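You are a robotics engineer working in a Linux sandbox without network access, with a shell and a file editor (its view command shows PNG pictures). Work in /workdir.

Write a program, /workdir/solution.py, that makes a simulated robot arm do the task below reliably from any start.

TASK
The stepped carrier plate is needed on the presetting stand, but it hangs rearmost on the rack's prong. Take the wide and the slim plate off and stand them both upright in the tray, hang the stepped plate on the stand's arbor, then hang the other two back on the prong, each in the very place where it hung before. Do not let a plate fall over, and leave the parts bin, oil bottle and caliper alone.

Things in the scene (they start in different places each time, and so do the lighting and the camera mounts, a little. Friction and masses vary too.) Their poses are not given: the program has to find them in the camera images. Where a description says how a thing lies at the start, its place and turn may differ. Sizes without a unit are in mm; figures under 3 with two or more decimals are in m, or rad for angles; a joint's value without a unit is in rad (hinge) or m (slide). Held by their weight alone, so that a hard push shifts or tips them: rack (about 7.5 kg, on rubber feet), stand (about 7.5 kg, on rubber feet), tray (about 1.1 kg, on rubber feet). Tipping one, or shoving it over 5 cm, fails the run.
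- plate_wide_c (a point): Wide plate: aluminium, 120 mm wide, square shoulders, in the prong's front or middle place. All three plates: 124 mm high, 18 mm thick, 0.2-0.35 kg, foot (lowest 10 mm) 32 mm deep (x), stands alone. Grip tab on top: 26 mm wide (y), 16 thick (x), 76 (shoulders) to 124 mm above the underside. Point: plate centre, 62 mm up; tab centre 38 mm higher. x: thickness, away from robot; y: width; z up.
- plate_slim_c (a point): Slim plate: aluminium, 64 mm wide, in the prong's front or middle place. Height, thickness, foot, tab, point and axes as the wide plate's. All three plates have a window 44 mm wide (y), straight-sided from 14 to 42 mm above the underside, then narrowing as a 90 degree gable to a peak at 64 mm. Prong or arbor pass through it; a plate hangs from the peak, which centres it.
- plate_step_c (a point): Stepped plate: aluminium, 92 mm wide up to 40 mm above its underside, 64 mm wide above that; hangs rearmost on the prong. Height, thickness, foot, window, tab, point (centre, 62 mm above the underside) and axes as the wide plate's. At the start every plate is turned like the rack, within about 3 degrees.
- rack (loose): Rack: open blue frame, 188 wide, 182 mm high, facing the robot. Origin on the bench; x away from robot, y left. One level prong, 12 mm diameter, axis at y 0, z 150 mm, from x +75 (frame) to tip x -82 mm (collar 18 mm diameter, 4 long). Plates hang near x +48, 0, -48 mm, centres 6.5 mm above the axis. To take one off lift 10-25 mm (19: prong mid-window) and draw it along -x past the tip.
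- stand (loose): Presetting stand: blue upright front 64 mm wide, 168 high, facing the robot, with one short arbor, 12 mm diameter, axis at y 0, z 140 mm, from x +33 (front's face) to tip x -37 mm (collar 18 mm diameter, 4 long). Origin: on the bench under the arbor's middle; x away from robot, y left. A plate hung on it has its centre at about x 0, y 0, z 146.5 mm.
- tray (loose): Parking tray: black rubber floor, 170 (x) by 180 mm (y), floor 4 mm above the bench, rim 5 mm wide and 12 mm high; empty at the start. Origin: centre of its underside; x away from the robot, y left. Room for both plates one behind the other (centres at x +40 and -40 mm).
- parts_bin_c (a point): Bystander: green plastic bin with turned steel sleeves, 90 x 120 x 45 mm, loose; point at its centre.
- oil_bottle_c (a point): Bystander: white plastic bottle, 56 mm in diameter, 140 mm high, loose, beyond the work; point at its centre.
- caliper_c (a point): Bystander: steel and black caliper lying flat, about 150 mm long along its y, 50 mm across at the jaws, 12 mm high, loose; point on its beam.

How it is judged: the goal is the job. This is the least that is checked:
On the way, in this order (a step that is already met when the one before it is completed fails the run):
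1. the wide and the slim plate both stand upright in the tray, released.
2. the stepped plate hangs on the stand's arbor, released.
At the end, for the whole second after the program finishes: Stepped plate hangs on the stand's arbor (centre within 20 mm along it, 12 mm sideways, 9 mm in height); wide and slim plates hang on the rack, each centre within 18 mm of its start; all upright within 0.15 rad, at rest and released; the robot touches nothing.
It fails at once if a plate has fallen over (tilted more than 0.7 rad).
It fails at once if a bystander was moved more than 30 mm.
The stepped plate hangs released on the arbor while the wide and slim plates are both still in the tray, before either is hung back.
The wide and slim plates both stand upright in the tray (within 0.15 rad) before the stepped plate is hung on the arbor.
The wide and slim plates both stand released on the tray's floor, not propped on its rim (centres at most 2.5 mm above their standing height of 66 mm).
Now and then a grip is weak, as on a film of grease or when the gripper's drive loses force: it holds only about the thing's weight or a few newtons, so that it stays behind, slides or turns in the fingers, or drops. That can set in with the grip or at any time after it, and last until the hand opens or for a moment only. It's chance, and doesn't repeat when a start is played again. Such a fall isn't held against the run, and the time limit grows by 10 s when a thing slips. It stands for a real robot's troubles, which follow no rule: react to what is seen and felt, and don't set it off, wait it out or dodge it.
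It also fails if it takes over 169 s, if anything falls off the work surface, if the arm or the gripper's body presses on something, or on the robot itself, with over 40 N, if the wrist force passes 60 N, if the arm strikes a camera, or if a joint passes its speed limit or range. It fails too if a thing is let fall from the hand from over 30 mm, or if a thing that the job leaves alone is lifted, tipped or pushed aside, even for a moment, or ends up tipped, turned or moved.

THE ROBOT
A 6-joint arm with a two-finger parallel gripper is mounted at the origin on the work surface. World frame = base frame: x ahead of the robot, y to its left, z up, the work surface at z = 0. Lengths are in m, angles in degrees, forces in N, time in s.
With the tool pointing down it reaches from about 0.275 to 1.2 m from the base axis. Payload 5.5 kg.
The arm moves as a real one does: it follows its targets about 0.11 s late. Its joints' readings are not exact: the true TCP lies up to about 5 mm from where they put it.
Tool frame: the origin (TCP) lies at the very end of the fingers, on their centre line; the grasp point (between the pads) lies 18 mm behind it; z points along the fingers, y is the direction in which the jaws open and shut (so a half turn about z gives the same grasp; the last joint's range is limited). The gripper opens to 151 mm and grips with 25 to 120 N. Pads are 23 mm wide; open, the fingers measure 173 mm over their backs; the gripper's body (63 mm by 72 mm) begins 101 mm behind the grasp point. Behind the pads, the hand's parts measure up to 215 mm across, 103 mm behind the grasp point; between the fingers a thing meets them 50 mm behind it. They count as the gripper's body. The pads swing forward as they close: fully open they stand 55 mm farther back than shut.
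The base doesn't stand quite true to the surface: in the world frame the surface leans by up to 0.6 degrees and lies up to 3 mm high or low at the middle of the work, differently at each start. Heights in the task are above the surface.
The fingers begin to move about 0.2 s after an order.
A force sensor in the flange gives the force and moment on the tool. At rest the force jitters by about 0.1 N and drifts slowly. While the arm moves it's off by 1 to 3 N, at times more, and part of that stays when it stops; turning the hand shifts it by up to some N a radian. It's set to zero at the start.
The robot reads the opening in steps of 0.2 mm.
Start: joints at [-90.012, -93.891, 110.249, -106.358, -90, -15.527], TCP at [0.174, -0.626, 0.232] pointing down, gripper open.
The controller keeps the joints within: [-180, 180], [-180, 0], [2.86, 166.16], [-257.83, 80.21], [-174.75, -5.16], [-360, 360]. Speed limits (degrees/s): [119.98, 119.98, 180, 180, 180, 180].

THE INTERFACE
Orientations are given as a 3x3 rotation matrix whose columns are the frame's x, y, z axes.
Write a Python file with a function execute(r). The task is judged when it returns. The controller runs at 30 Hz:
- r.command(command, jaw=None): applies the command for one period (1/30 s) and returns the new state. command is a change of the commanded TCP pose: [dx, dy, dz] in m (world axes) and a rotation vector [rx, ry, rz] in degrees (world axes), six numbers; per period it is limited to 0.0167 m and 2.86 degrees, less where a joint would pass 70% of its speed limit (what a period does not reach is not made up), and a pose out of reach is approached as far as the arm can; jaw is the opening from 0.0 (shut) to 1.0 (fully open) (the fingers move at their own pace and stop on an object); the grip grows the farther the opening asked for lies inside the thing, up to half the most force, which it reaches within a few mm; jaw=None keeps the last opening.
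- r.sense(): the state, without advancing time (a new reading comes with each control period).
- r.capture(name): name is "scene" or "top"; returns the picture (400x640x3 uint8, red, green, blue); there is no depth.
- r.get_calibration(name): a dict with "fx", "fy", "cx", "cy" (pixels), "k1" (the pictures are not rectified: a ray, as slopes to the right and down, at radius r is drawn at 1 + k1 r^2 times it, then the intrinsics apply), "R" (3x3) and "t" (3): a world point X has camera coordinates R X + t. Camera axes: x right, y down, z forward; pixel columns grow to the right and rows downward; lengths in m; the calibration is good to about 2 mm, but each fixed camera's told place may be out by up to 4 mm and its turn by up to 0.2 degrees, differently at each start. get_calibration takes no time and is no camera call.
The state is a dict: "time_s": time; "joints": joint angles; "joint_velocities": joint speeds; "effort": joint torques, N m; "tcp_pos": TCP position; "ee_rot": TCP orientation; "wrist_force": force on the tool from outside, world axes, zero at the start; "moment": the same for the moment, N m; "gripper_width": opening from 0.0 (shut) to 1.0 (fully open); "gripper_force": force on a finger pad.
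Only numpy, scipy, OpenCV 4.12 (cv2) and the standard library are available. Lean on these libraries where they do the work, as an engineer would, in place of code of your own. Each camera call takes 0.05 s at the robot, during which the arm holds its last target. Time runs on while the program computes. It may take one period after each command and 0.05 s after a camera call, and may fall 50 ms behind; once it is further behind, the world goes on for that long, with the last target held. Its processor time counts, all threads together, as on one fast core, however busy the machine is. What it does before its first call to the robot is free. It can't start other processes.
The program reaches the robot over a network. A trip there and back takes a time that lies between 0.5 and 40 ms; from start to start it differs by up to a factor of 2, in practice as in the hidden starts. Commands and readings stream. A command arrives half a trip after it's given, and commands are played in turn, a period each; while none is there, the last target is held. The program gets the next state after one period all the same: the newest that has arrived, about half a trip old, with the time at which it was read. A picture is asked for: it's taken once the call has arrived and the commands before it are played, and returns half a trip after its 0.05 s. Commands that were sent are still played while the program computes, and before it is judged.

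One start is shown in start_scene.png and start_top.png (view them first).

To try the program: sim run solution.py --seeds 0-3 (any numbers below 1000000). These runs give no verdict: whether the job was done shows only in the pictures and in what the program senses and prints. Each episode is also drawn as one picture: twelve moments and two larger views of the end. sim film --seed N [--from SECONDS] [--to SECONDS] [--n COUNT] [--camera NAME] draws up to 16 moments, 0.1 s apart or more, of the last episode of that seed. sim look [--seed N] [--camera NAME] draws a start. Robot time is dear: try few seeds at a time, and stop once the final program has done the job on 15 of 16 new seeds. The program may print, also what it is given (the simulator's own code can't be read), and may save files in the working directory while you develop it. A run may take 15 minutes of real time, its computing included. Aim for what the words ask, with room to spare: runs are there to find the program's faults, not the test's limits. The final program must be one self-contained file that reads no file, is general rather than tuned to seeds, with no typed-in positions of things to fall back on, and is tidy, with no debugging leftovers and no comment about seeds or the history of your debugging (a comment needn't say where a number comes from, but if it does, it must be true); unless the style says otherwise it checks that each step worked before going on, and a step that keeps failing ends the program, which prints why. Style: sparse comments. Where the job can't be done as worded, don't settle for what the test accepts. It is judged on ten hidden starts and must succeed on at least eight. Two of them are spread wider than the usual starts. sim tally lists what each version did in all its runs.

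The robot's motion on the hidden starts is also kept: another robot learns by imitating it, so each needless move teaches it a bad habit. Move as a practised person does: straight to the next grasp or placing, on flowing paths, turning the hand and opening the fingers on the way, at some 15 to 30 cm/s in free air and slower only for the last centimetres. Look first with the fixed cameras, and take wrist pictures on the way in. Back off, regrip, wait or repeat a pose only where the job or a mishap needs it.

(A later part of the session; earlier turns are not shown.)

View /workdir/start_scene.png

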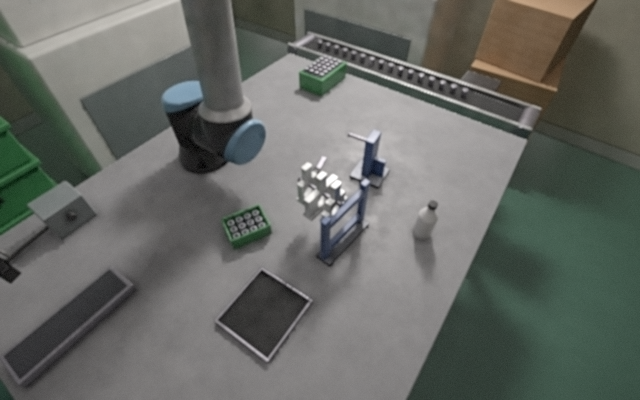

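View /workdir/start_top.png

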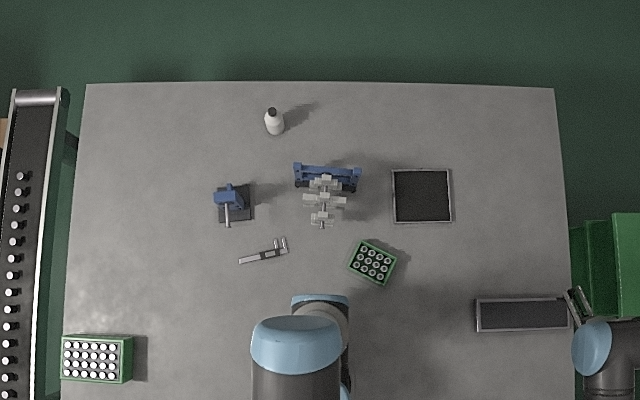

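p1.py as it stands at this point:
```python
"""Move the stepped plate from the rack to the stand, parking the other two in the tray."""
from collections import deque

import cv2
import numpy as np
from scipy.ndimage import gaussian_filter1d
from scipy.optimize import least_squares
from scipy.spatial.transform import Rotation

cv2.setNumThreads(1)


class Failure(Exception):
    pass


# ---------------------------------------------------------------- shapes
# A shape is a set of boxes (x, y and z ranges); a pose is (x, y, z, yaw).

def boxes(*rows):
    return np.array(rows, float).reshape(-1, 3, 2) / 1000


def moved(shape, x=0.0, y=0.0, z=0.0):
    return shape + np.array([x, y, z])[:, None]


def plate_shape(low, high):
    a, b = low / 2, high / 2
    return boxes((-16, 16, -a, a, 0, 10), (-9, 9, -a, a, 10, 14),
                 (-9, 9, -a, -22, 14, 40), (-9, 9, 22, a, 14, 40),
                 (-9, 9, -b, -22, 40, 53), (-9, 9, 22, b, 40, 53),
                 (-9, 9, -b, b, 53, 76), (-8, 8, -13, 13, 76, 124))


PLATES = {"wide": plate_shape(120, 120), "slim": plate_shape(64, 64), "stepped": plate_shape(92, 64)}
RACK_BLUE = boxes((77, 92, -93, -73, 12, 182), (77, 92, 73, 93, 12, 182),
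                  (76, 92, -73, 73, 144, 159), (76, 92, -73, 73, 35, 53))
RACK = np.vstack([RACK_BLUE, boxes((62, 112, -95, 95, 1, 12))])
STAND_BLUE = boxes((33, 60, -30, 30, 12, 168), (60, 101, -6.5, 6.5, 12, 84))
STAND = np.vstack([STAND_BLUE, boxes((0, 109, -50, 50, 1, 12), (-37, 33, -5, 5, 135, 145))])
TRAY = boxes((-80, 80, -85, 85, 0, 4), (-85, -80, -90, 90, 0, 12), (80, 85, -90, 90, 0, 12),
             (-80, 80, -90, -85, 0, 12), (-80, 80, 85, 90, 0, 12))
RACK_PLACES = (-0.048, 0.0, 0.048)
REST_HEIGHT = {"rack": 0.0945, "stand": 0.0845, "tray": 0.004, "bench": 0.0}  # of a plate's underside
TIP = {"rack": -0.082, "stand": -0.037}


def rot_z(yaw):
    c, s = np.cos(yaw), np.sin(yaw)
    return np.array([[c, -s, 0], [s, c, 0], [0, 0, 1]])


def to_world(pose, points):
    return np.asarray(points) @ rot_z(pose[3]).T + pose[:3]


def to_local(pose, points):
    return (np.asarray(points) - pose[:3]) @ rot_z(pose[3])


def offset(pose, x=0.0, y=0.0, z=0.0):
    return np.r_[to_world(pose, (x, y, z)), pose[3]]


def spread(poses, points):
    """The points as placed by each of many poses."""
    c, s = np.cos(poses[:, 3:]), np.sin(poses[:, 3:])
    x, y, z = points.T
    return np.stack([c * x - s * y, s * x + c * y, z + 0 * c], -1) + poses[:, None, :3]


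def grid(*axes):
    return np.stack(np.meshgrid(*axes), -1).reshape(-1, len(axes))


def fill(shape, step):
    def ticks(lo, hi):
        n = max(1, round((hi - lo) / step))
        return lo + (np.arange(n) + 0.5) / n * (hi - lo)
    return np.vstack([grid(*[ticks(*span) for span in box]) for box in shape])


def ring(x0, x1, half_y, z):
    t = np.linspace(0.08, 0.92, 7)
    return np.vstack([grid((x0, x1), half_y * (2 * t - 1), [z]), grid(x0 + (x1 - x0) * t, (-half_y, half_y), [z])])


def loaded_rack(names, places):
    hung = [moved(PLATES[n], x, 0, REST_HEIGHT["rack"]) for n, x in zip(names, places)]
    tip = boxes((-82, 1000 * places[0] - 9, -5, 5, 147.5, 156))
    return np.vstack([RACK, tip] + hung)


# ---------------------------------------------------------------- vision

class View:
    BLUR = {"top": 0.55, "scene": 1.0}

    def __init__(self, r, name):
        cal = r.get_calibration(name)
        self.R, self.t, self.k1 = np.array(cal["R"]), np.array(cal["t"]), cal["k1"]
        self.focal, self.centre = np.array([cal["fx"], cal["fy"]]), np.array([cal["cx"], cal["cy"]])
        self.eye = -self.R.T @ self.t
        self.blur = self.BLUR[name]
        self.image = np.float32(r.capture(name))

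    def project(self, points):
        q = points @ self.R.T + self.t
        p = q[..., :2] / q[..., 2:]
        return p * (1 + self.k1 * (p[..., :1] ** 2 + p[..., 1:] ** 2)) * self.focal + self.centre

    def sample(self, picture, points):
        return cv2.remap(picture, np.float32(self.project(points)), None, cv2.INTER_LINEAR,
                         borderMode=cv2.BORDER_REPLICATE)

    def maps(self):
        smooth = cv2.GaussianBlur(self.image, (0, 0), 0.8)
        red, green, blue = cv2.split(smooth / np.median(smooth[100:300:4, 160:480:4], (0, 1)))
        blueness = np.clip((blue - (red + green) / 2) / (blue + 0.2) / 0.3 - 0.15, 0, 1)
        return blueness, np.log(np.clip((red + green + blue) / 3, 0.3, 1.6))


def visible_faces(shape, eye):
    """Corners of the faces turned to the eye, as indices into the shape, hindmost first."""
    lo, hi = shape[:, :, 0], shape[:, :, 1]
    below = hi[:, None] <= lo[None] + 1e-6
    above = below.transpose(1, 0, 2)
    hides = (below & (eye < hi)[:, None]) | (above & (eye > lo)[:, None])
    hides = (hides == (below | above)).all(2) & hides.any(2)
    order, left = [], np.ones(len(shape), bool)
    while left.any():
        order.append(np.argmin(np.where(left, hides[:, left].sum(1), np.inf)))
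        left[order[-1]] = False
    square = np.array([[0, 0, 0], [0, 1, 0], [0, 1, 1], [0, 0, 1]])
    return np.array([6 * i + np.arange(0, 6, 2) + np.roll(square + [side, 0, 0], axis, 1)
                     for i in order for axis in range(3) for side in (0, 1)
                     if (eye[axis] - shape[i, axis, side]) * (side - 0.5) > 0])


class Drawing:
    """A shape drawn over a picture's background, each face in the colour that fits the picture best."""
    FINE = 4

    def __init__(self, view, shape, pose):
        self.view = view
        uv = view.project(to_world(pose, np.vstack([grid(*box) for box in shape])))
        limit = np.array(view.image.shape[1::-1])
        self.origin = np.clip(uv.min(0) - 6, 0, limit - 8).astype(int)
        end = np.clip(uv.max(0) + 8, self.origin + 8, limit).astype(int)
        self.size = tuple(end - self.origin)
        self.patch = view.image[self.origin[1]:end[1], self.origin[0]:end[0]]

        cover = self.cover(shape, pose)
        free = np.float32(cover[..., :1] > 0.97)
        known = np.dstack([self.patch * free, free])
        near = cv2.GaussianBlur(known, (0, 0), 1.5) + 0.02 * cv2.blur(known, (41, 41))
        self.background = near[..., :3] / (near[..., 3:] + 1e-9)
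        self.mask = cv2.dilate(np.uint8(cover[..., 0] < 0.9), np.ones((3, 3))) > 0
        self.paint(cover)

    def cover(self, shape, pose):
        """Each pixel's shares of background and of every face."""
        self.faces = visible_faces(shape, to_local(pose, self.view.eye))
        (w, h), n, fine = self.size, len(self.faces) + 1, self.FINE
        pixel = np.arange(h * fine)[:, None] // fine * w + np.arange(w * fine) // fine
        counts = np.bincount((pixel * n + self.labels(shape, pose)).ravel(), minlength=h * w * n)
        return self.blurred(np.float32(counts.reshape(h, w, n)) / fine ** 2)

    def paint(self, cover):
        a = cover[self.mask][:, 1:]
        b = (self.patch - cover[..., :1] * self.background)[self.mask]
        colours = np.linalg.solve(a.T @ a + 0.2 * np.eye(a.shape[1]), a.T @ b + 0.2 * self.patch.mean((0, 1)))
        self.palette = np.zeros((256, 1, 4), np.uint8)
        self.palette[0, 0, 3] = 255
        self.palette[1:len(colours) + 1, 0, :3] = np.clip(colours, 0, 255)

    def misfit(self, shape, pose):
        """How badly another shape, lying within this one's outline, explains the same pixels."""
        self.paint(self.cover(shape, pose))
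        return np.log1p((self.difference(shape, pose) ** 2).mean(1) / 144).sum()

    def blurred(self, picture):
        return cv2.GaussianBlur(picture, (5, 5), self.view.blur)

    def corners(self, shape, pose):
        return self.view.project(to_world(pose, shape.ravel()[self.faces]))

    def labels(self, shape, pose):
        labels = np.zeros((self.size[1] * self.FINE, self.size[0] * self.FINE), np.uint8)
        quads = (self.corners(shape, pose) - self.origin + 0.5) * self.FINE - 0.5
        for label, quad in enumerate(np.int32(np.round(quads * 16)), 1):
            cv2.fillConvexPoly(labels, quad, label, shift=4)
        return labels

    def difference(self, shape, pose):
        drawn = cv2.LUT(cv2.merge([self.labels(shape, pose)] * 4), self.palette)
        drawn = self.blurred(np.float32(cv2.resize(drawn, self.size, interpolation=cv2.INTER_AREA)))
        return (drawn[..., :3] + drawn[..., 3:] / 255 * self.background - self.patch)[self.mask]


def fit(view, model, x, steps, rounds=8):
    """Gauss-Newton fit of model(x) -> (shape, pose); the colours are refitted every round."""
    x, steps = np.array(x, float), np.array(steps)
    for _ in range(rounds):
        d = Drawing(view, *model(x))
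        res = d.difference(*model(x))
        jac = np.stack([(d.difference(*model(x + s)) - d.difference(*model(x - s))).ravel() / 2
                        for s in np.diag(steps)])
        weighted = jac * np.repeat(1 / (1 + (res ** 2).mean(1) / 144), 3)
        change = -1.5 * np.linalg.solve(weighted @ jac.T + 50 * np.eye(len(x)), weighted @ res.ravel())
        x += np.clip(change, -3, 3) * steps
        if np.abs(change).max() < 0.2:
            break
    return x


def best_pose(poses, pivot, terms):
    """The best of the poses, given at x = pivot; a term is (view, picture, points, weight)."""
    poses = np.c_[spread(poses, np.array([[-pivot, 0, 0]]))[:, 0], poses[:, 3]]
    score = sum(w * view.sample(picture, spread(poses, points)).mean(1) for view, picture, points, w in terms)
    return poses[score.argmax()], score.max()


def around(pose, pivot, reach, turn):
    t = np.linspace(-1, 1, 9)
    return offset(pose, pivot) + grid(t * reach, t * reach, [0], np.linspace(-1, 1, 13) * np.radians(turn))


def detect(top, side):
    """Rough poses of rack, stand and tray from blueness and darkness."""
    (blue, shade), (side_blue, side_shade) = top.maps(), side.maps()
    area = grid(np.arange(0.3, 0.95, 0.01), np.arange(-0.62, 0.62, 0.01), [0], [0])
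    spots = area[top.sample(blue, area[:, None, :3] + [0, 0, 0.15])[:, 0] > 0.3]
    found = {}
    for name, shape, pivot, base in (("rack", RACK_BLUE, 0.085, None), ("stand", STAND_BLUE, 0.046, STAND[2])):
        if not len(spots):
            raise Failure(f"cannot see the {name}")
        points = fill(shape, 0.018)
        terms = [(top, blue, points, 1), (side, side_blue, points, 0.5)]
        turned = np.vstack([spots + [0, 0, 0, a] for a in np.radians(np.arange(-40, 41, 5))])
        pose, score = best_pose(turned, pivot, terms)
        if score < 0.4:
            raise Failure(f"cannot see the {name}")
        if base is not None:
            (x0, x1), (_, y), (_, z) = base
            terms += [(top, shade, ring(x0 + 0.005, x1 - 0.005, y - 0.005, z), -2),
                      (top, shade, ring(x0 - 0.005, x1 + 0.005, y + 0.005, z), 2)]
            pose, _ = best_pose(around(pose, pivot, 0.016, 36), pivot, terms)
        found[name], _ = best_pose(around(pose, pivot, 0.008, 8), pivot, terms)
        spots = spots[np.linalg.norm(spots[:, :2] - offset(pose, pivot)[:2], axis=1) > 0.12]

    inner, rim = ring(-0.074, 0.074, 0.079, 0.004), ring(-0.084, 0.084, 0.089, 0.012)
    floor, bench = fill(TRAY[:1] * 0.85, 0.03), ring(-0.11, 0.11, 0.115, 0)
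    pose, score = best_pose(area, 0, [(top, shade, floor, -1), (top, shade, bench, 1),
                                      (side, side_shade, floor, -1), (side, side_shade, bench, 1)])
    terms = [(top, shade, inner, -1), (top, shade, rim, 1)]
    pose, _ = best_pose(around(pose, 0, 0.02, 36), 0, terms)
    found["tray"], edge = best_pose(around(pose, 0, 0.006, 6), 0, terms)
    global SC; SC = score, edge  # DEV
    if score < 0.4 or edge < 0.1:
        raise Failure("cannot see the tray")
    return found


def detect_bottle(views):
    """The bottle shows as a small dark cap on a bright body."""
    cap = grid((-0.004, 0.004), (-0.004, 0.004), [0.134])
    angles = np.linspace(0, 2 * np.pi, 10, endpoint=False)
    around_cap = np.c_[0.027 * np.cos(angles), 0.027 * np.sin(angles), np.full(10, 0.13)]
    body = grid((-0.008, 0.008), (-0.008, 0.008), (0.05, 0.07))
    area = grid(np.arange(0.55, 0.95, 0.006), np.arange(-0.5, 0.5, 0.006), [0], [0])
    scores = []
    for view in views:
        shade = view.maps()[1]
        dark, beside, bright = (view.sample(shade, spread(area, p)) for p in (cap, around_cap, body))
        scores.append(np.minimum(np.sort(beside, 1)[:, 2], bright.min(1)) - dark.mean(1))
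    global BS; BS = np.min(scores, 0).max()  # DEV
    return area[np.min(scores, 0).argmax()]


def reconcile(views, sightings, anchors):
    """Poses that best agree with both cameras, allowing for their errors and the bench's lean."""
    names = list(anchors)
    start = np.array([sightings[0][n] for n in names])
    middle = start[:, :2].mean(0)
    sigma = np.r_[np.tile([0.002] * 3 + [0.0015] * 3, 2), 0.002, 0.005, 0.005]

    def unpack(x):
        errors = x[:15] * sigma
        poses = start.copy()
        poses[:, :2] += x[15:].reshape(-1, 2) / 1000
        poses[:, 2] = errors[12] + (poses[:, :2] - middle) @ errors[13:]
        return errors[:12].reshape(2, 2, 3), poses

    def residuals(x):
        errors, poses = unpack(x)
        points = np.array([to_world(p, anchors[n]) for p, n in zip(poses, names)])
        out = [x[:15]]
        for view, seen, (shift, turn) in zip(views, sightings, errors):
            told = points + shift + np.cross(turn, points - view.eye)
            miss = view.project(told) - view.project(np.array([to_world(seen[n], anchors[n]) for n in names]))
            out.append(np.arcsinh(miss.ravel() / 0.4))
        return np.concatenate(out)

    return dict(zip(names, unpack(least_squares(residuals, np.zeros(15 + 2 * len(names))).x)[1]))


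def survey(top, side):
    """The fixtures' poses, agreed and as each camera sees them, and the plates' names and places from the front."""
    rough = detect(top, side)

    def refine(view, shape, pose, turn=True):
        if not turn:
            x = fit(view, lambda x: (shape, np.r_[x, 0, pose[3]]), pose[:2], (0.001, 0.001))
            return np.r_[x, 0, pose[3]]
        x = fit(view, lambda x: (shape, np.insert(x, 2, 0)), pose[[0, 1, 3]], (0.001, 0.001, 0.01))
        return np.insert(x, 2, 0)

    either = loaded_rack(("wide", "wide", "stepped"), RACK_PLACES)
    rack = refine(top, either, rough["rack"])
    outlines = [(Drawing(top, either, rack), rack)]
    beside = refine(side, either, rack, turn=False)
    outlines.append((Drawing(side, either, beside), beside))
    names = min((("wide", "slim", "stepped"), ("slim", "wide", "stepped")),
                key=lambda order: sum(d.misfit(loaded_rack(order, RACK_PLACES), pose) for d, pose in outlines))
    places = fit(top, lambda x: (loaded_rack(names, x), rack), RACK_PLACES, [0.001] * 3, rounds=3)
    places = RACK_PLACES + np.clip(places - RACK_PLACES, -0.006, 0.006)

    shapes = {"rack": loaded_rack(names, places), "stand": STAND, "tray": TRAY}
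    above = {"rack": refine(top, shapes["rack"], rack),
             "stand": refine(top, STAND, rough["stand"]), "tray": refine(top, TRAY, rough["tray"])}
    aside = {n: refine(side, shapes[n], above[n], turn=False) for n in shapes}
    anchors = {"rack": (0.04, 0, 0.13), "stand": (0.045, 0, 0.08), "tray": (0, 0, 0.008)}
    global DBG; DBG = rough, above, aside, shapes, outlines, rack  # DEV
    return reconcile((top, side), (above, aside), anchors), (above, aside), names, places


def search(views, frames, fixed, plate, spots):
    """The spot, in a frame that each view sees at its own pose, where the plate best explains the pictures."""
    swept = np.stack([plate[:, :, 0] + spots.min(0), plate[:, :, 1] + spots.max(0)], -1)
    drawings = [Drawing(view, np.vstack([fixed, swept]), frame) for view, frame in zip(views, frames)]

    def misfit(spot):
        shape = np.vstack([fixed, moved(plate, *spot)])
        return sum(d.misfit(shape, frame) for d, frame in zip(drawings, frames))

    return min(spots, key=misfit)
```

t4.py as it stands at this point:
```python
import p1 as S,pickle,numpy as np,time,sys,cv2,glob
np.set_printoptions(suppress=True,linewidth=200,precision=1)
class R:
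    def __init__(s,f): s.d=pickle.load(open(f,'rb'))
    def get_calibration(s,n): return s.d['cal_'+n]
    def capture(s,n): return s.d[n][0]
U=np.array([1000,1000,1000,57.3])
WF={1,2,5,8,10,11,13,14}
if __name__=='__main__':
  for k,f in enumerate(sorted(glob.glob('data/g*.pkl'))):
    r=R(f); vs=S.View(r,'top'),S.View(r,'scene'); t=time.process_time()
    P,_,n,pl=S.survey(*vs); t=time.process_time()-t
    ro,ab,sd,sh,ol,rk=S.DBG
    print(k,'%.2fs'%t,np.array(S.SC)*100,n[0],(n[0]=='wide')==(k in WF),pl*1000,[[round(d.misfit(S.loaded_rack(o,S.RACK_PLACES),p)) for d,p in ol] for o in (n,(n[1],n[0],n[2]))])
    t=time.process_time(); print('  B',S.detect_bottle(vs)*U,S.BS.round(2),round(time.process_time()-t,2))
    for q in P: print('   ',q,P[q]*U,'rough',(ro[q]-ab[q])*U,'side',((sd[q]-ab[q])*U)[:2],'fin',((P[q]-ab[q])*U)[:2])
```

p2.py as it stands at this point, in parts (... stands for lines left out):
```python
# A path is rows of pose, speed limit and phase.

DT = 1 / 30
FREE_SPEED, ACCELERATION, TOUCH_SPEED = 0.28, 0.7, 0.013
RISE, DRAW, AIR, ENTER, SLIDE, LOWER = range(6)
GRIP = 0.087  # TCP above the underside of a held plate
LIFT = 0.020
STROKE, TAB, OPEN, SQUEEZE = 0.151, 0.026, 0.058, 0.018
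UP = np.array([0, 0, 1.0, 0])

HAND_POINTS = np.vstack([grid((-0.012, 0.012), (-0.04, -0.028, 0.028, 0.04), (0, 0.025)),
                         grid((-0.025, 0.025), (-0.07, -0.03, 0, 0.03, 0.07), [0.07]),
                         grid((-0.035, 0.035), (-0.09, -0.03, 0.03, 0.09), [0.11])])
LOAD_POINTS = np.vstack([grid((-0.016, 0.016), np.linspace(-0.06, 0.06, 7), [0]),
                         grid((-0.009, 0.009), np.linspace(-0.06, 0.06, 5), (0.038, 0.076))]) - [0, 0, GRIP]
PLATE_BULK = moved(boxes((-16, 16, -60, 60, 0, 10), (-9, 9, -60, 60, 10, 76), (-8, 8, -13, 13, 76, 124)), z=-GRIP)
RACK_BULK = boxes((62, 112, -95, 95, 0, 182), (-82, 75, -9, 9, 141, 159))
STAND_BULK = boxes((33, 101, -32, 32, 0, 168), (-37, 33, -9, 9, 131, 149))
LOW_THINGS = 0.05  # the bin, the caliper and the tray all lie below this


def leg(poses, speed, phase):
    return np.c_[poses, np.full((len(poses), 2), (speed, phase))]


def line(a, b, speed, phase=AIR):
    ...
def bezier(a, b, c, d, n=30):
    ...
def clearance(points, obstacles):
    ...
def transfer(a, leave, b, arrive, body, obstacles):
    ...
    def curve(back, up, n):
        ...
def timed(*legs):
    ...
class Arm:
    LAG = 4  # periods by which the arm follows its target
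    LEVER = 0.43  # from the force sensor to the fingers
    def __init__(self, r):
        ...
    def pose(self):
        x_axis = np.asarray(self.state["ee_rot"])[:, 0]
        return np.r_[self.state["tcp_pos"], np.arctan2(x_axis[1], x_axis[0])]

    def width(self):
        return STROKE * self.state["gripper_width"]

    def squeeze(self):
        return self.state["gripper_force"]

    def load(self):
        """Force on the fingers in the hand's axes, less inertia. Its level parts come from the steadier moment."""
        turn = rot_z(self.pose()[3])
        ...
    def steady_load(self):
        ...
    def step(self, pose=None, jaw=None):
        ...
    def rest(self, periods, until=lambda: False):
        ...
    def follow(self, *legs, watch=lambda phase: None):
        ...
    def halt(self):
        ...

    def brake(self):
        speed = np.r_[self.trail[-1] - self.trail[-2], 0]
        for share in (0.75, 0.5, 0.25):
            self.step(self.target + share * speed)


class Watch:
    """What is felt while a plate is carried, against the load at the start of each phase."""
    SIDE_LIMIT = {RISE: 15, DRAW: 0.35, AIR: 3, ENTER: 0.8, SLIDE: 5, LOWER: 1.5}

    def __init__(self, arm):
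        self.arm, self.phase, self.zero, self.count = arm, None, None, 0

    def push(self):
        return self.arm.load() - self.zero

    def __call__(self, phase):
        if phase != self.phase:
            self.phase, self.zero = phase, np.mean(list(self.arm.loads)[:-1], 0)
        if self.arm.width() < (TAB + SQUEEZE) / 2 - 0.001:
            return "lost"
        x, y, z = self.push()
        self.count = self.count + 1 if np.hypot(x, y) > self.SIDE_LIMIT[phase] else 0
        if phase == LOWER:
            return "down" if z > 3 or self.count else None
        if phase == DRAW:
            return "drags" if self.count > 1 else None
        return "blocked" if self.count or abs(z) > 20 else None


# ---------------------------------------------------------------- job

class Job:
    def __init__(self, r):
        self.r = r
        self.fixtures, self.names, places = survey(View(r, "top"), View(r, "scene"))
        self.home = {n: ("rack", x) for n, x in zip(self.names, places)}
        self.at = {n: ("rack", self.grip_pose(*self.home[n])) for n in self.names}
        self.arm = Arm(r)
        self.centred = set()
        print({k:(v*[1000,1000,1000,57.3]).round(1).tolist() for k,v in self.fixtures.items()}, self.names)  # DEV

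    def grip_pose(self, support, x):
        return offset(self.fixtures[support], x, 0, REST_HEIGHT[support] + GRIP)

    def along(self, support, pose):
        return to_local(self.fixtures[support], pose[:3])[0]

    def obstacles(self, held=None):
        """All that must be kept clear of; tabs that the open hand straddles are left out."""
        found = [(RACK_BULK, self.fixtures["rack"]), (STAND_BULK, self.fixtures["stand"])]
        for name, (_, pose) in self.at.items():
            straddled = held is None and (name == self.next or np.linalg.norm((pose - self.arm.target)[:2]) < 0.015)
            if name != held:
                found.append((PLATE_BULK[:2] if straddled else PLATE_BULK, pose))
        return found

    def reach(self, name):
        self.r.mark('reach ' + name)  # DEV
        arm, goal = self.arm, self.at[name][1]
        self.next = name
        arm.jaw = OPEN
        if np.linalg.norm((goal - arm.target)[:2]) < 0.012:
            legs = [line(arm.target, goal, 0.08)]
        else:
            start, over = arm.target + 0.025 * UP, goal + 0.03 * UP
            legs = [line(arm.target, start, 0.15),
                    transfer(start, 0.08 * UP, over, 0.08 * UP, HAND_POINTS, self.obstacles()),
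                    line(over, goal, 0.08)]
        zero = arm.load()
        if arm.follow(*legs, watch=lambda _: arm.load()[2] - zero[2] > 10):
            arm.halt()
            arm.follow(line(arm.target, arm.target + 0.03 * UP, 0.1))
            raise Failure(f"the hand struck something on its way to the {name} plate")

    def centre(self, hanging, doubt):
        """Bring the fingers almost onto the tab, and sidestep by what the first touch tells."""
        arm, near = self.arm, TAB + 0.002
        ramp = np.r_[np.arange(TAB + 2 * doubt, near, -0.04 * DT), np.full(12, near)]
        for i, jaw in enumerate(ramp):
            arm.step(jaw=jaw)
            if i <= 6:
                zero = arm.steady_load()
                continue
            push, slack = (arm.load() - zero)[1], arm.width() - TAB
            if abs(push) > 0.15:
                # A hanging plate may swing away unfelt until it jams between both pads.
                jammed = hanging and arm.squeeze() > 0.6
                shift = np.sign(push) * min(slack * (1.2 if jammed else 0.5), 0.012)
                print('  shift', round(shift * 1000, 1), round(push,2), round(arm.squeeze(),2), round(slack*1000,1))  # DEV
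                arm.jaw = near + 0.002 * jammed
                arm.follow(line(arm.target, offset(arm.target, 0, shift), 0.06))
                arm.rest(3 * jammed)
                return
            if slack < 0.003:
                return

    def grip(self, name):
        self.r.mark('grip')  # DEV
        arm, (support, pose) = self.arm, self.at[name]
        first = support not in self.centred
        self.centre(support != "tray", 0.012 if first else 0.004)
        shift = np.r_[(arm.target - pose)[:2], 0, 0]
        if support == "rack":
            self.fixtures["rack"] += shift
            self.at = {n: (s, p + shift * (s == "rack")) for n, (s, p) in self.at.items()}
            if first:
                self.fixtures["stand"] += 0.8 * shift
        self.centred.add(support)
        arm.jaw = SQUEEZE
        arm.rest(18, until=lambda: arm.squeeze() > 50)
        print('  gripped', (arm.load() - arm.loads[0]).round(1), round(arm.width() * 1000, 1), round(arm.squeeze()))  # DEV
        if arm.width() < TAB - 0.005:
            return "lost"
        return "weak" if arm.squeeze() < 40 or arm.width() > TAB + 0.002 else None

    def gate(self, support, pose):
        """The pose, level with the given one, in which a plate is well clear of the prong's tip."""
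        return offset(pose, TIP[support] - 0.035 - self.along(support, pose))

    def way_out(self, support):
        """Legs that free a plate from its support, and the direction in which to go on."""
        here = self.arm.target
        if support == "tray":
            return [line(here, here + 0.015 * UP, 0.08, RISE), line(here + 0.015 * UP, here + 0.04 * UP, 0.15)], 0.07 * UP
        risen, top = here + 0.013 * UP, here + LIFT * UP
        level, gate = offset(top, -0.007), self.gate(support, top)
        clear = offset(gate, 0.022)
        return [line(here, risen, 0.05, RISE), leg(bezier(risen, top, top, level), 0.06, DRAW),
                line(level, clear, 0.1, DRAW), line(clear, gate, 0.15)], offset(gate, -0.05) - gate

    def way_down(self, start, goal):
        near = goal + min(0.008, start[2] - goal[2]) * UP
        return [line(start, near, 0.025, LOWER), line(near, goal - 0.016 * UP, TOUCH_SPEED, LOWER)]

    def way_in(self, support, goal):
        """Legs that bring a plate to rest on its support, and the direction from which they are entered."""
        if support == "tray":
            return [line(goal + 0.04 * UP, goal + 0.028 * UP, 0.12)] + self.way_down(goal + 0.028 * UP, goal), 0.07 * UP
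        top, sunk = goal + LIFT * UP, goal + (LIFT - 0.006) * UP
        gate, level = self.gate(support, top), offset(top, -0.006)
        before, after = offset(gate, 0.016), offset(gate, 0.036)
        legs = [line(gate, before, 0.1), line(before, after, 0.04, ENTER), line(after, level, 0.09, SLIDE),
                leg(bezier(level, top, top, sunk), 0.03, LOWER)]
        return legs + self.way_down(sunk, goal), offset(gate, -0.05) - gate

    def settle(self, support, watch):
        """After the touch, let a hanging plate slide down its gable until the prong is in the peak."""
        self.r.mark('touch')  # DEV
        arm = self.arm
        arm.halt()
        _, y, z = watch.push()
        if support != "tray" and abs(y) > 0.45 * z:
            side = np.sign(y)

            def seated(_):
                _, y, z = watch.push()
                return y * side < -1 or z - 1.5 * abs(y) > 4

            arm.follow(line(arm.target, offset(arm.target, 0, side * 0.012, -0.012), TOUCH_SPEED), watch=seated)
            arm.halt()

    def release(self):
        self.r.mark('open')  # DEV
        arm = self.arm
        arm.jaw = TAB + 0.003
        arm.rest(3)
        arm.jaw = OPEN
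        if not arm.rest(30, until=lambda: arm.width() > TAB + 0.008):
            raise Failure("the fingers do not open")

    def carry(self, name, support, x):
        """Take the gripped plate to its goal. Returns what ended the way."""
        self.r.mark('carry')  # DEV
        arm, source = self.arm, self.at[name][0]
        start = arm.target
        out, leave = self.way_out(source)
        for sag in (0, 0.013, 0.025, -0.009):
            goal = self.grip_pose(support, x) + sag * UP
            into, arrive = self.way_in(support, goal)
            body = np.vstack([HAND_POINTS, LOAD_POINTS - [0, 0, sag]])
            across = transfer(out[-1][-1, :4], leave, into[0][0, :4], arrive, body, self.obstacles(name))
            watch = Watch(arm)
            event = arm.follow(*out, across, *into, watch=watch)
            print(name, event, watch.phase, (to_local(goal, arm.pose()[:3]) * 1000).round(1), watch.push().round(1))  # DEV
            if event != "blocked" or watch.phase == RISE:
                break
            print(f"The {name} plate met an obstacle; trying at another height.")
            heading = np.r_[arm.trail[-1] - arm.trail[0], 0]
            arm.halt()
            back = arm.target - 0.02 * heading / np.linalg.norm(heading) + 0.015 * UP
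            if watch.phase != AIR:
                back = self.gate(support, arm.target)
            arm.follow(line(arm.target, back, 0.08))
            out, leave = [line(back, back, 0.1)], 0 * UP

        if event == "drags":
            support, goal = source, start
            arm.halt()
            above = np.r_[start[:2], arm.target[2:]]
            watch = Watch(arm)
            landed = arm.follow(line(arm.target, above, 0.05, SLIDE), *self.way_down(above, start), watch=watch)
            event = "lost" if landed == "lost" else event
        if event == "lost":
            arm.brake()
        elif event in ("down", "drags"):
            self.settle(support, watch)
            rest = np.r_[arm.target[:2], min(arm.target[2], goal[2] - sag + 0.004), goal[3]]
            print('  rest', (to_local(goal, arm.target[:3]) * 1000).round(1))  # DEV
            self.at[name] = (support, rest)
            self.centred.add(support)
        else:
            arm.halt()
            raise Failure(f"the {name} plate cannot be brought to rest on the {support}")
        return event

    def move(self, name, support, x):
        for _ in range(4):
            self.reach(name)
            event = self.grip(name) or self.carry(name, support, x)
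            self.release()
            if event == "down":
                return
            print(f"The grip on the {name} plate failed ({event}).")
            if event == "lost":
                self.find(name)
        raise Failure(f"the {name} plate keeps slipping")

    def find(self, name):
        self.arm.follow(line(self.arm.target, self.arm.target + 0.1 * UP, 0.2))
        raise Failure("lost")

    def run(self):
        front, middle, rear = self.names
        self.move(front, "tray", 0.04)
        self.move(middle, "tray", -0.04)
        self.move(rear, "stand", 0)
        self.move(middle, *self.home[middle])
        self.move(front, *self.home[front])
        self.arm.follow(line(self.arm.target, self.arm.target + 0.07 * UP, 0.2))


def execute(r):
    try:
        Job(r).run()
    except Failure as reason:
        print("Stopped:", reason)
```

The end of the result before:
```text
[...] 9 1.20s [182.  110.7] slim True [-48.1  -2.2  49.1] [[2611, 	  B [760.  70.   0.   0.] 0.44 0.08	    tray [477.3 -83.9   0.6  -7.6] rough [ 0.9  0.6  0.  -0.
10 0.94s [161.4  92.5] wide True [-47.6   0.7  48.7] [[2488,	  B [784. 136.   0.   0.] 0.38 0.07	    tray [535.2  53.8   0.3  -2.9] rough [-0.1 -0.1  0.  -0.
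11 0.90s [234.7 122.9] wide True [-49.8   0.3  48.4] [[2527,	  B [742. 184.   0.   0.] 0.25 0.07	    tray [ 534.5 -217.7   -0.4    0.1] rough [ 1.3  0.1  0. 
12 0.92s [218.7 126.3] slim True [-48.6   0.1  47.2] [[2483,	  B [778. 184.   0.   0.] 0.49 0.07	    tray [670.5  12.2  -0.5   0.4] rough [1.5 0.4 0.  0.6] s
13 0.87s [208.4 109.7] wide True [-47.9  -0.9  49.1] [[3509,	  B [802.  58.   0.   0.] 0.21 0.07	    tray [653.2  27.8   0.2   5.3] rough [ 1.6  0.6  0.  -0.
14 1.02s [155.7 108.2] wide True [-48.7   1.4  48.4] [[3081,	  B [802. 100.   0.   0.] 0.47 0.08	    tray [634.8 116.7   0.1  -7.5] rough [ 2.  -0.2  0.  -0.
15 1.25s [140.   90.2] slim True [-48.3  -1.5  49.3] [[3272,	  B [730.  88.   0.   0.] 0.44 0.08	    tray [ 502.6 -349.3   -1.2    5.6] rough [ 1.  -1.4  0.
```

```bash
cd /workdir; python3 - <<'E'
s=open('p1.py').read()
s=s.replace('''    global BS; BS = np.min(scores, 0).max()  # DEV
    return area[np.min(scores, 0).argmax()]''','''    score = np.min(scores, 0)
    return area[score.argmax()] if score.max() > 0.15 else None''').replace("np.arange(0.55, 0.95, 0.006), np.arange(-0.5, 0.5, 0.006)","np.arange(0.64, 0.95, 0.006), np.arange(-0.45, 0.45, 0.006)").replace('"""The bottle shows as a small dark cap on a bright body."""','"""The bottle\'s pose, from its small dark cap on a bright body; None if the cap does not stand out."""')
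s=s.replace('''    def maps(self):
''','''    @cached_property
    def maps(self):
''').replace(".maps()",".maps").replace("from collections import deque\n","from collections import deque\nfrom functools import cached_property\n")
open('p1.py','w').write(s)
t=open('t4.py').read()
t=t.replace("S.detect_bottle(vs)*U,S.BS.round(2)","S.detect_bottle(vs)")
open('t4.py','w').write(t)

s=open('p2.py').read()
s=s.replace("STROKE, TAB, OPEN, SQUEEZE = 0.151, 0.026, 0.058, 0.018","STROKE, TAB, SQUEEZE = 0.151, 0.026, 0.018")
s=s.replace("LOW_THINGS =","BOTTLE_BULK = boxes((-28, 28, -28, 28, 0, 140))\nLOW_THINGS =")
a=s.index("class Watch")
s=s[:a]+'''class Watch:
    """What is felt while a plate is carried, against the load at the start of each phase."""
    SIDE_LIMIT = {RISE: 15, DRAW: 0.35, AIR: 3, ENTER: 0.8, SLIDE: 5, LOWER: 1.5}

    def __init__(self, arm):
        self.arm, self.phase, self.zero = arm, None, None
        self.pushed = self.slack = 0

    def push(self):
        return self.arm.load() - self.zero

    def __call__(self, phase):
        if phase != self.phase:
            self.phase, self.zero = phase, np.mean(list(self.arm.loads)[:-1], 0)
        if self.arm.empty():
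            return "lost"
        x, y, z = self.push()
        self.pushed = self.pushed + 1 if np.hypot(x, y) > self.SIDE_LIMIT[phase] else 0
        self.slack = self.slack + 1 if self.arm.squeeze() < 20 else 0
        if phase == LOWER:
            return "down" if z > 3 or self.pushed else None
        if phase in (RISE, DRAW):
            return "slipping" if self.pushed > 1 or self.slack > 2 else None
        return "blocked" if self.pushed or abs(z) > 12 else None


# ---------------------------------------------------------------- job

class Job:
    def __init__(self, r):
        self.r = r
        views = [View(r, name) for name in CAMERAS]
        self.fixtures, self.sightings, self.names, places = survey(*views)
        self.bottle = detect_bottle(views)
        self.home = dict(zip(self.names, places))
        self.at = {n: ("rack", self.grip_pose("rack", x)) for n, x in self.home.items()}
        self.unsure = {self.names[0]}  # plates whose place is known from the cameras only
        self.rack_felt = False
        self.arm = Arm(r)
        print({k:(v*[1000,1000,1000,57.3]).round(1).tolist() for k,v in self.fixtures.items()}, self.names, self.bottle)  # DEV

    def grip_pose(self, support, x):
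        return offset(self.fixtures[support], x, 0, REST_HEIGHT[support] + GRIP)

    def along(self, support, pose):
        return to_local(self.fixtures[support], pose[:3])[0]

    def gate(self, support, pose):
        """The pose, level with the given one, in which a plate is well clear of the prong's tip."""
        return offset(pose, TIP[support] - 0.035 - self.along(support, pose))

    def straddles(self, name):
        return np.linalg.norm((self.at[name][1] - self.arm.target)[:3] * [1, 1, 0.3]) < 0.015

    def obstacles(self, held=None, tabless=()):
        found = [(RACK_BULK, self.fixtures["rack"]), (STAND_BULK, self.fixtures["stand"])]
        if self.bottle is not None:
            found.append((BOTTLE_BULK, self.bottle))
        return found + [(PLATE_BULK[:2] if name in tabless else PLATE_BULK, pose)
                        for name, (_, pose) in self.at.items() if name != held]

    def play(self, name):
        """How far to either side of its expected place a tab may be."""
        return 0.012 if name in self.unsure else 0.005

    def reach(self, name):
        self.r.mark('reach ' + name)  # DEV
        arm, goal = self.arm, self.at[name][1]
        arm.jaw = TAB + 2 * self.play(name) + 0.008
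        beside = [n for n in self.names if self.straddles(n)]
        if name in beside:
            legs = [line(arm.target, goal, 0.05)]
        else:
            start, over = arm.target + 0.025 * UP * bool(beside), goal + 0.035 * UP
            across = transfer(start, (0.08 if beside else 0.01) * UP, over, 0.08 * UP,
                              HAND_POINTS, self.obstacles(tabless=beside + [name]))
            refound = self.rack_felt and name in self.unsure
            legs = [line(arm.target, start, 0.15), across, line(over, goal, 0.025 if refound else 0.09)]
        zero = arm.load()
        if arm.follow(*legs, watch=lambda _: arm.load()[2] - zero[2] > 10):
            arm.halt()
            arm.follow(line(arm.target, arm.target + 0.04 * UP, 0.1))
            raise Failure(f"the hand struck something on its way to the {name} plate")

    def centre(self, play):
        """Close the fingers to just short of the tab, giving way sideways until it sits free between them."""
        arm, near = self.arm, TAB + 0.0005
        ramp = np.arange(TAB + 2 * play, near, -0.045 * DT)
        for i, jaw in enumerate(np.r_[ramp, np.full(14, near)]):
            arm.step(jaw=jaw)
            if i <= 6:
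                zero = arm.steady_load()
                continue
            push, slack = (arm.load() - zero)[1], arm.width() - TAB
            if play > 0.01 and abs(push) > 0.15 and slack > 0.007:
                print('  shift', round(np.sign(push) * slack * 500, 1), round(push,2), round(arm.squeeze(),2))  # DEV
                arm.jaw = TAB + 0.004
                poses, _ = timed(line(arm.target, offset(arm.target, 0, np.sign(push) * slack / 2), 0.06))
                for pose, jaw in zip(poses, np.linspace(arm.jaw, near, len(poses))):
                    arm.step(pose, jaw)
                arm.rest(10, until=lambda: arm.width() < near + 0.0003)
                break
            if slack < 0.0008:
                break
        arm.step(jaw=near)
        push = (arm.load() - zero)[1]
        if abs(push) > 0.8:
            side = np.sign(push)
            p0 = arm.target  # DEV
            arm.follow(line(arm.target, offset(arm.target, 0, side * 0.012), 0.015),
                       watch=lambda _: (arm.load() - zero)[1] * side < 0.4)
            arm.halt()
            print('  ease', round(push, 1), (to_local(p0, arm.target[:3]) * 1000).round(1)[1])  # DEV
        self.zero = zero  # DEV

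    def grip(self, name):
        """Returns what went wrong, if anything."""
        self.r.mark('grip')  # DEV
        arm, (support, pose) = self.arm, self.at[name]
        self.centre(self.play(name))
        self.unsure.discard(name)
        self.at[name] = (support, np.r_[arm.target[:2], pose[2:]])
        if not self.rack_felt:
            # The error felt at the first grip is mostly common to all that the cameras have placed.
            self.rack_felt = True
            error = self.at[name][1] - pose
            self.at.update({n: (s, p + error) for n, (s, p) in self.at.items() if n != name})
            for fixture, share in (("rack", 1), ("stand", 0.8), ("tray", 0.8)):
                self.fixtures[fixture] = self.fixtures[fixture] + share * error
        arm.jaw = SQUEEZE
        firm = arm.rest(18, until=lambda: arm.squeeze() > 45)
        print('  gripped', (arm.load() - self.zero).round(1), round(arm.width() * 1000, 1), round(arm.squeeze()))  # DEV
        if arm.empty():
            return "lost"
        return None if firm and arm.width() < TAB + 0.002 else "weak"

    def way_out(self, support):
        """Legs that free a plate from its support, and the direction in which to go on."""
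        here = self.arm.target
        risen = here + 0.013 * UP
        if support not in TIP:
            return [line(here, risen, 0.08, RISE), line(risen, here + 0.04 * UP, 0.15, DRAW)], 0.07 * UP
        top = here + LIFT * UP
        level, gate = offset(top, -0.007), self.gate(support, top)
        clear = offset(gate, 0.022)
        return [line(here, risen, 0.05, RISE), leg(bezier(risen, top, top, level), 0.06, DRAW),
                line(level, clear, 0.12, DRAW), line(clear, gate, 0.15)], offset(gate, -0.05) - gate

    @staticmethod
    def way_down(start, goal, beyond=0.016):
        near = goal + min(0.008, start[2] - goal[2]) * UP
        return [line(start, near, 0.025, LOWER), line(near, goal - beyond * UP, TOUCH_SPEED, LOWER)]

    def way_in(self, support, goal):
        """Legs that bring a plate to rest on its support, and the direction from which they are entered."""
        if support not in TIP:
            low = goal + 0.028 * UP
            return [line(goal + 0.04 * UP, low, 0.12)] + self.way_down(low, goal), 0.07 * UP
        top, sunk = goal + LIFT * UP, goal + (LIFT - 0.006) * UP
        gate, level = self.gate(support, top), offset(top, -0.006)
        before, after = offset(gate, 0.016), offset(gate, 0.036)
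        legs = [line(gate, before, 0.12), line(before, after, 0.045, ENTER), line(after, level, 0.11, SLIDE),
                leg(bezier(level, top, top, sunk), 0.03, LOWER)]
        return legs + self.way_down(sunk, goal), offset(gate, -0.05) - gate

    def seat(self, watch):
        """Where the prong has met one side of the gable, slide along that side into the peak."""
        arm = self.arm
        _, y, z = watch.push()
        side = np.sign(y)

        def seated(_):
            _, across, up = watch.push()
            return across * side < -1 or up - 1.5 * abs(across) > 4

        if abs(y) > 0.45 * z:
            arm.follow(line(arm.target, offset(arm.target, 0, side * 0.012, -0.012), TOUCH_SPEED), watch=seated)
            arm.halt()

    def put_back(self, name):
        """Set a slipping plate down again on the support that it has not yet left."""
        arm, (support, pose) = self.arm, self.at[name]
        arm.halt()
        if support in TIP:
            drawn = self.along(support, arm.target) + 0.003
            pose = offset(pose, min(max(drawn, TIP[support] + 0.025) - self.along(support, pose), 0))
        above = np.r_[pose[:2], arm.target[2], pose[3]]
        watch = Watch(arm)
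        event = arm.follow(line(arm.target, above, 0.04, SLIDE), *self.way_down(above, pose, 0.001), watch=watch)
        arm.halt()
        self.at[name] = (support, pose)
        return "lost" if event in ("lost", "blocked") else "slipping"

    def carry(self, name, support, x):
        """Take the gripped plate to its place. Returns what went wrong, if anything."""
        self.r.mark('carry')  # DEV
        arm = self.arm
        out, leave = self.way_out(self.at[name][0])
        for sag in (0, 0.013, 0.025, -0.009):  # how far the plate may have slid down in the fingers
            place = self.grip_pose(support, x)
            into, arrive = self.way_in(support, place + sag * UP)
            body = np.vstack([HAND_POINTS, LOAD_POINTS - [0, 0, sag]])
            across = transfer(out[-1][-1, :4], leave, into[0][0, :4], arrive, body, self.obstacles(held=name))
            watch = Watch(arm)
            event = arm.follow(*out, across, *into, watch=watch)
            print(name, event, watch.phase, (to_local(place, arm.pose()[:3]) * 1000).round(1), watch.push().round(1))  # DEV
            if event != "blocked":
                break
            print(f"The {name} plate met an obstacle; trying at another height.")
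            heading = np.r_[arm.trail[-1] - arm.trail[0], 0]
            arm.halt()
            back = self.gate(support, arm.target) if watch.phase != AIR else \\
                arm.target - 0.02 * heading / np.linalg.norm(heading) + 0.015 * UP
            arm.follow(line(arm.target, back, 0.08))
            out, leave = [line(back, back, 0.1)], 0 * UP

        if event == "lost":
            arm.brake()
            return event
        if event == "slipping":
            return self.put_back(name)
        self.r.mark('touch')  # DEV
        arm.halt()
        if event != "down":
            raise Failure(f"the {name} plate cannot be brought to rest on the {support}")
        if support in TIP:
            self.seat(watch)
        print('  rest', (to_local(place, arm.target[:3]) * 1000).round(1))  # DEV
        self.at[name] = (support, np.r_[arm.target[:2], min(arm.target[2], place[2] + 0.004), place[3]])
        return None

    def release(self):
        self.r.mark('open')  # DEV
        arm = self.arm
        arm.jaw = TAB + 0.003
        arm.rest(3)
        arm.jaw = TAB + 0.02
        if not arm.rest(30, until=lambda: arm.width() > TAB + 0.006):
            raise Failure("the fingers do not open")

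    def find(self, name, hand):
        """Swing the arm out of the cameras' view and look for a plate that left the hand at the given pose."""
        self.r.mark('find')  # DEV
        arm = self.arm
        high = arm.target + max(0.32 - arm.target[2], 0.05) * UP
        aside = [np.r_[rot_z(a) @ high[:3], high[3] + a] for a in (0.15, 0.5, 0.9)]
        arm.follow(leg(bezier(arm.target, high, high, aside[0]), FREE_SPEED, AIR),
                   leg(bezier(aside[0], aside[1], aside[1], aside[2]), FREE_SPEED, AIR))
        arm.rest(Arm.LAG)
        views = [View(self.r, camera) for camera in CAMERAS]

        def over(fixture):
            x, y, z = to_local(self.fixtures[fixture], hand[:3])
            if fixture == "tray":
                return max(abs(x), abs(y)) < 0.08
            return TIP[fixture] < x < 0.07 and abs(y) < 0.02 and z < REST_HEIGHT[fixture] + GRIP + 0.06

        support = next(filter(over, self.fixtures), "bench")
        fixture = "tray" if support == "bench" else support
        frame = np.r_[hand[:2], self.fixtures[fixture][2], hand[3]] if support == "bench" else self.fixtures[support]
        frames = [frame + seen[fixture] - self.fixtures[fixture] for seen in self.sightings]
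        others = [moved(PLATES[n], *to_local(frame, p[:3] - [0, 0, GRIP]))
                  for n, (s, p) in self.at.items() if s == support and n != name]
        fixed = np.vstack([SHAPES[support]] + others)
        spot = np.r_[to_local(frame, hand[:3])[:2] * [1, support not in TIP], REST_HEIGHT[support]]
        for reach in (0.03, 0.005):
            steps = np.linspace(-reach, reach, 11 if reach > 0.01 else 5)
            spots = spot + grid(steps, [0] if support in TIP else steps, [0])
            for other in others:
                spots = spots[np.abs(spots[:, 0] - other[0, 0].mean()) > 0.028]
            spot = search(views, frames, fixed, PLATES[name], spots)
        print('  found', support, (spot * 1000).round(1), 'hand', (to_local(frame, hand[:3]) * 1000).round(1))  # DEV
        self.at[name] = (support, offset(frame, *spot + [0, 0, GRIP]))
        self.unsure.add(name)

    def move(self, name, support, x):
        losses = 0
        for _ in range(5):
            self.reach(name)
            trouble = self.grip(name) or self.carry(name, support, x)
            hand = self.arm.pose()
            self.release()
            if not trouble:
                return
            print(f"The grip on the {name} plate failed ({trouble}).")
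            if trouble == "lost":
                losses += 1
                if losses > 2:
                    raise Failure(f"the {name} plate is lost and is not found upright")
                self.find(name, hand)
        raise Failure(f"the {name} plate keeps slipping")

    def run(self):
        front, middle, rear = self.names
        self.move(front, "tray", 0.04)
        self.move(middle, "tray", -0.04)
        self.move(rear, "stand", 0)
        self.move(middle, "rack", self.home[middle])
        self.move(front, "rack", self.home[front])
        self.arm.follow(line(self.arm.target, self.arm.target + 0.07 * UP, 0.2))
        print("Done.")


def execute(r):
    try:
        Job(r).run()
    except Failure as reason:
        print("Stopped:", reason)
'''
s=s.replace('''    def squeeze(self):''','''    def empty(self):
        return self.width() < TAB - 0.005

    def squeeze(self):''')
open('p2.py','w').write(s)
s=open('p1.py').read()
s=s.replace('RACK_PLACES = (','SHAPES = {"rack": RACK, "stand": STAND, "tray": TRAY, "bench": boxes()}\nRACK_PLACES = (',1).replace('class View:','CAMERAS = ("top", "scene")\n\n\nclass View:').replace("vision\n\nCAMERAS","vision\n\nCAMERAS")
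open('p1.py','w').write(s)
E
cat p1.py p2.py wrap.py > dev.py; sim run dev.py --seeds 7,10-12 | grep -v drawn
```

```text
seed 7: ran (50.19 s, 0.38 s of it while the program computed)
  peaks (forces smoothed over 0.04 s; joint_speed as a share of its limit): {'wrist_N': 15.02, 'joint_speed': 0.32}
  printed:
    log 6a66
    {'rack': [644.2, 181.9, 0.7, -12.0], 'stand': [559.7, -176.8, 0.2, 5.4], 'tray': [497.3, 0.6, 0.4, -3.9]} ('slim', 'wide', 'stepped') [0.796 0.114 0.    0.   ]
      ease -1.6 -1.1
      gripped [-2.  -1.8  3.5] 24.3 61
    slim down 5.0 [-0.2  0.  -0. ] [-0.2 -0.9  8.3]
      rest [-0.2  0.  -0. ]
      ease -1.0 -0.4
      gripped [-2.5 -2.4  5.8] 24.3 60
    wide down 5.0 [-0.2  0.  -0.5] [-0.2 -1.6  5.9]
      rest [-0.2  0.  -0.5]
      ease -1.8 -0.9
      gripped [-2.2 -2.8  6.7] 24.3 60
      bow [0.   0.08] 0.026
    stepped slipping 1.0 [162.9 333.7  27. ] [ 0.1 -0.2  1. ]
    The grip on the stepped plate failed (slipping).
      gripped [-2.1 -1.7  6.7] 24.3 60
      bow [0.   0.08] 0.026
    stepped down 5.0 [-0.1 -0.   0.6] [-0.2 -2.   3.6]
      rest [-0.1 -3.3 -2.5]
      ease -1.9 -0.9
      gripped [-1.8  2.5 11.7] 24.3 60
    wide down 5.0 [-0.1 -0.1  2.7] [-0.6 -2.7  3.5]
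      rest [-0.  -1.6  1.4]
      ease -1.1 -0.6
      gripped [-1.2 -0.5  8.3] 24.3 60
    slim down 5.0 [-0.1 -0.1  1.9] [-0.6 -2.3  2.5]
      rest [-0.1 -1.1  0.9]
    Done.
    !! grip force varies 21.8 23.6 32.6
seed 10: ran (49.92 s, 0.65 s of it while the program computed)
  peaks (forces smoothed over 0.04 s; joint_speed as a share of its limit): {'wrist_N': 22.39, 'joint_speed': 0.37}
  printed:
    log 20e2
    {'rack': [557.0, 282.9, 0.9, -3.8], 'stand': [543.3, -260.6, -0.4, 5.1], 'tray': [535.3, 53.8, 0.3, -2.9]} ('wide', 'slim', 'stepped') [0.784 0.132 0.    0.   ]
      shift -3.8 -0.63 0.31
      gripped [-1.9 -0.   3. ] 24.1 61
      bow [0.05 0.  ] 0.026
    wide down 5.0 [-0.1 -0.   0.6] [ 0.  -0.8  8.9]
      rest [-0.1 -0.   0.6]
      gripped [-2.  -0.6  4.5] 24.3 60
    slim down 5.0 [-0.2  0.1  1. ] [0.1 1.1 8.7]
      rest [-0.2  0.1  1. ]
      gripped [-1.6 -0.2  5.8] 24.3 60
    stepped slipping 1.0 [103.1 532.9  30.8] [-0.4 -0.   0.4]
    The grip on the stepped plate failed (slipping).
      gripped [-1.6 -0.3  5.8] 24.3 60
    stepped down 5.0 [-0.1 -0.1  3.4] [-0.1 -2.1  3.5]
      rest [-0.1 -3.7  0. ]
      gripped [-1.1  1.9  9.3] 24.3 60
    slim down 5.0 [-0.3 -0.1  1. ] [-0.6  0.1  4.6]
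      rest [-0.3 -0.1  1. ]
      gripped [-1.1 -0.4  7.9] 24.3 60
      bow [0.05 0.  ] 0.026
    wide down 5.0 [-0.2 -0.1  1.1] [-1.1 -0.3  4.9]
      rest [-0.2 -0.1  1.1]
    Done.
    !! grip force varies 22.0 15.0 65.9
seed 11: ran (46.46 s, 0.47 s of it while the program computed)
  peaks (forces smoothed over 0.04 s; joint_speed as a share of its limit): {'wrist_N': 17.37, 'joint_speed': 0.29}
  printed:
    log 7c63
    {'rack': [647.7, 47.5, -1.0, -11.1], 'stand': [477.8, 200.7, -1.2, -6.1], 'tray': [534.7, -217.9, -0.5, 0.1]} ('wide', 'slim', 'stepped') [0.742 0.186 0.    0.   ]
      gripped [ 0.  -0.6  2.3] 24.1 60
    wide down 5.0 [-0.2  0.1  1.7] [0.2 1.8 7.3]
      rest [-0.2  0.1  1.7]
      gripped [-0.  -1.   2.7] 24.1 60
    slim down 5.0 [-0.1  0.1  0.7] [ 0.2 -0.4  7.4]
      rest [-0.1  0.1  0.7]
      gripped [-0.6 -1.6  4.1] 24.1 60
      bow [0.1 0. ] 0.026
    stepped down 5.0 [-0.3 -0.   1. ] [-0.2  1.6  1.9]
      rest [-0.3  1.6 -0.7]
      gripped [-1.8  2.2  6.8] 24.1 59
    slim down 5.0 [-0.1 -0.1  1.3] [-0.4 -2.5  4.1]
      rest [ 0.1 -0.3  0.7]
      ease 1.6 0.4
      gripped [-2.1  3.5  8.4] 24.1 59
    wide down 5.0 [-0.2 -0.   1.4] [-0.3 -1.7  2.3]
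      rest [-0.2 -0.   1.4]
    Done.
seed 12: ran (34.6 s, 0.6 s of it while the program computed)
  peaks (forces smoothed over 0.04 s; joint_speed as a share of its limit): {'wrist_N': 15.65, 'joint_speed': 0.35}
  printed:
    log 1662
    {'rack': [601.1, 302.2, 0.4, 13.7], 'stand': [513.0, -339.7, -1.8, -11.3], 'tray': [670.5, 12.1, -0.4, 0.3]} ('slim', 'wide', 'stepped') [0.778 0.18  0.    0.   ]
      ease -3.0 -2.7
      gripped [-2.3 -1.1  5.6] 24.6 45
      bow [0.025 0.   ] 0.025
    slim down 5.0 [-0.2  0.1  4.5] [-0.1  0.7  9.1]
      rest [-0.2  0.1  4.5]
      gripped [-2.8 -0.2  8. ] 24.6 45
    wide down 5.0 [-0.3  0.1  3.4] [-0.1 -0.8  5.6]
      rest [-0.3  0.1  3.4]
      gripped [-2.5 -0.7  9.4] 24.8 45
    stepped blocked 3.0 [-45.9   0.1  19.8] [-3.1  0.1  0.6]
    The stepped plate met an obstacle; trying at another height.
    stepped blocked 3.0 [-43.8   0.1  32.8] [-3.7 -0.1  1.6]
    The stepped plate met an obstacle; trying at another height.
    stepped blocked 3.0 [-47.6   0.1  44.8] [-3.6 -0.   1.4]
    The stepped plate met an obstacle; trying at another height.
      bow [0.025 0.   ] 0.019
    stepped blocked 3.0 [-44.8   0.1  10.8] [-4.5  0.   1.4]
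    The stepped plate met an obstacle; trying at another height.
    Stopped: the stepped plate cannot be brought to rest on the stand
    !! grip force varies 22.6 33.9 65.9
4 run
```

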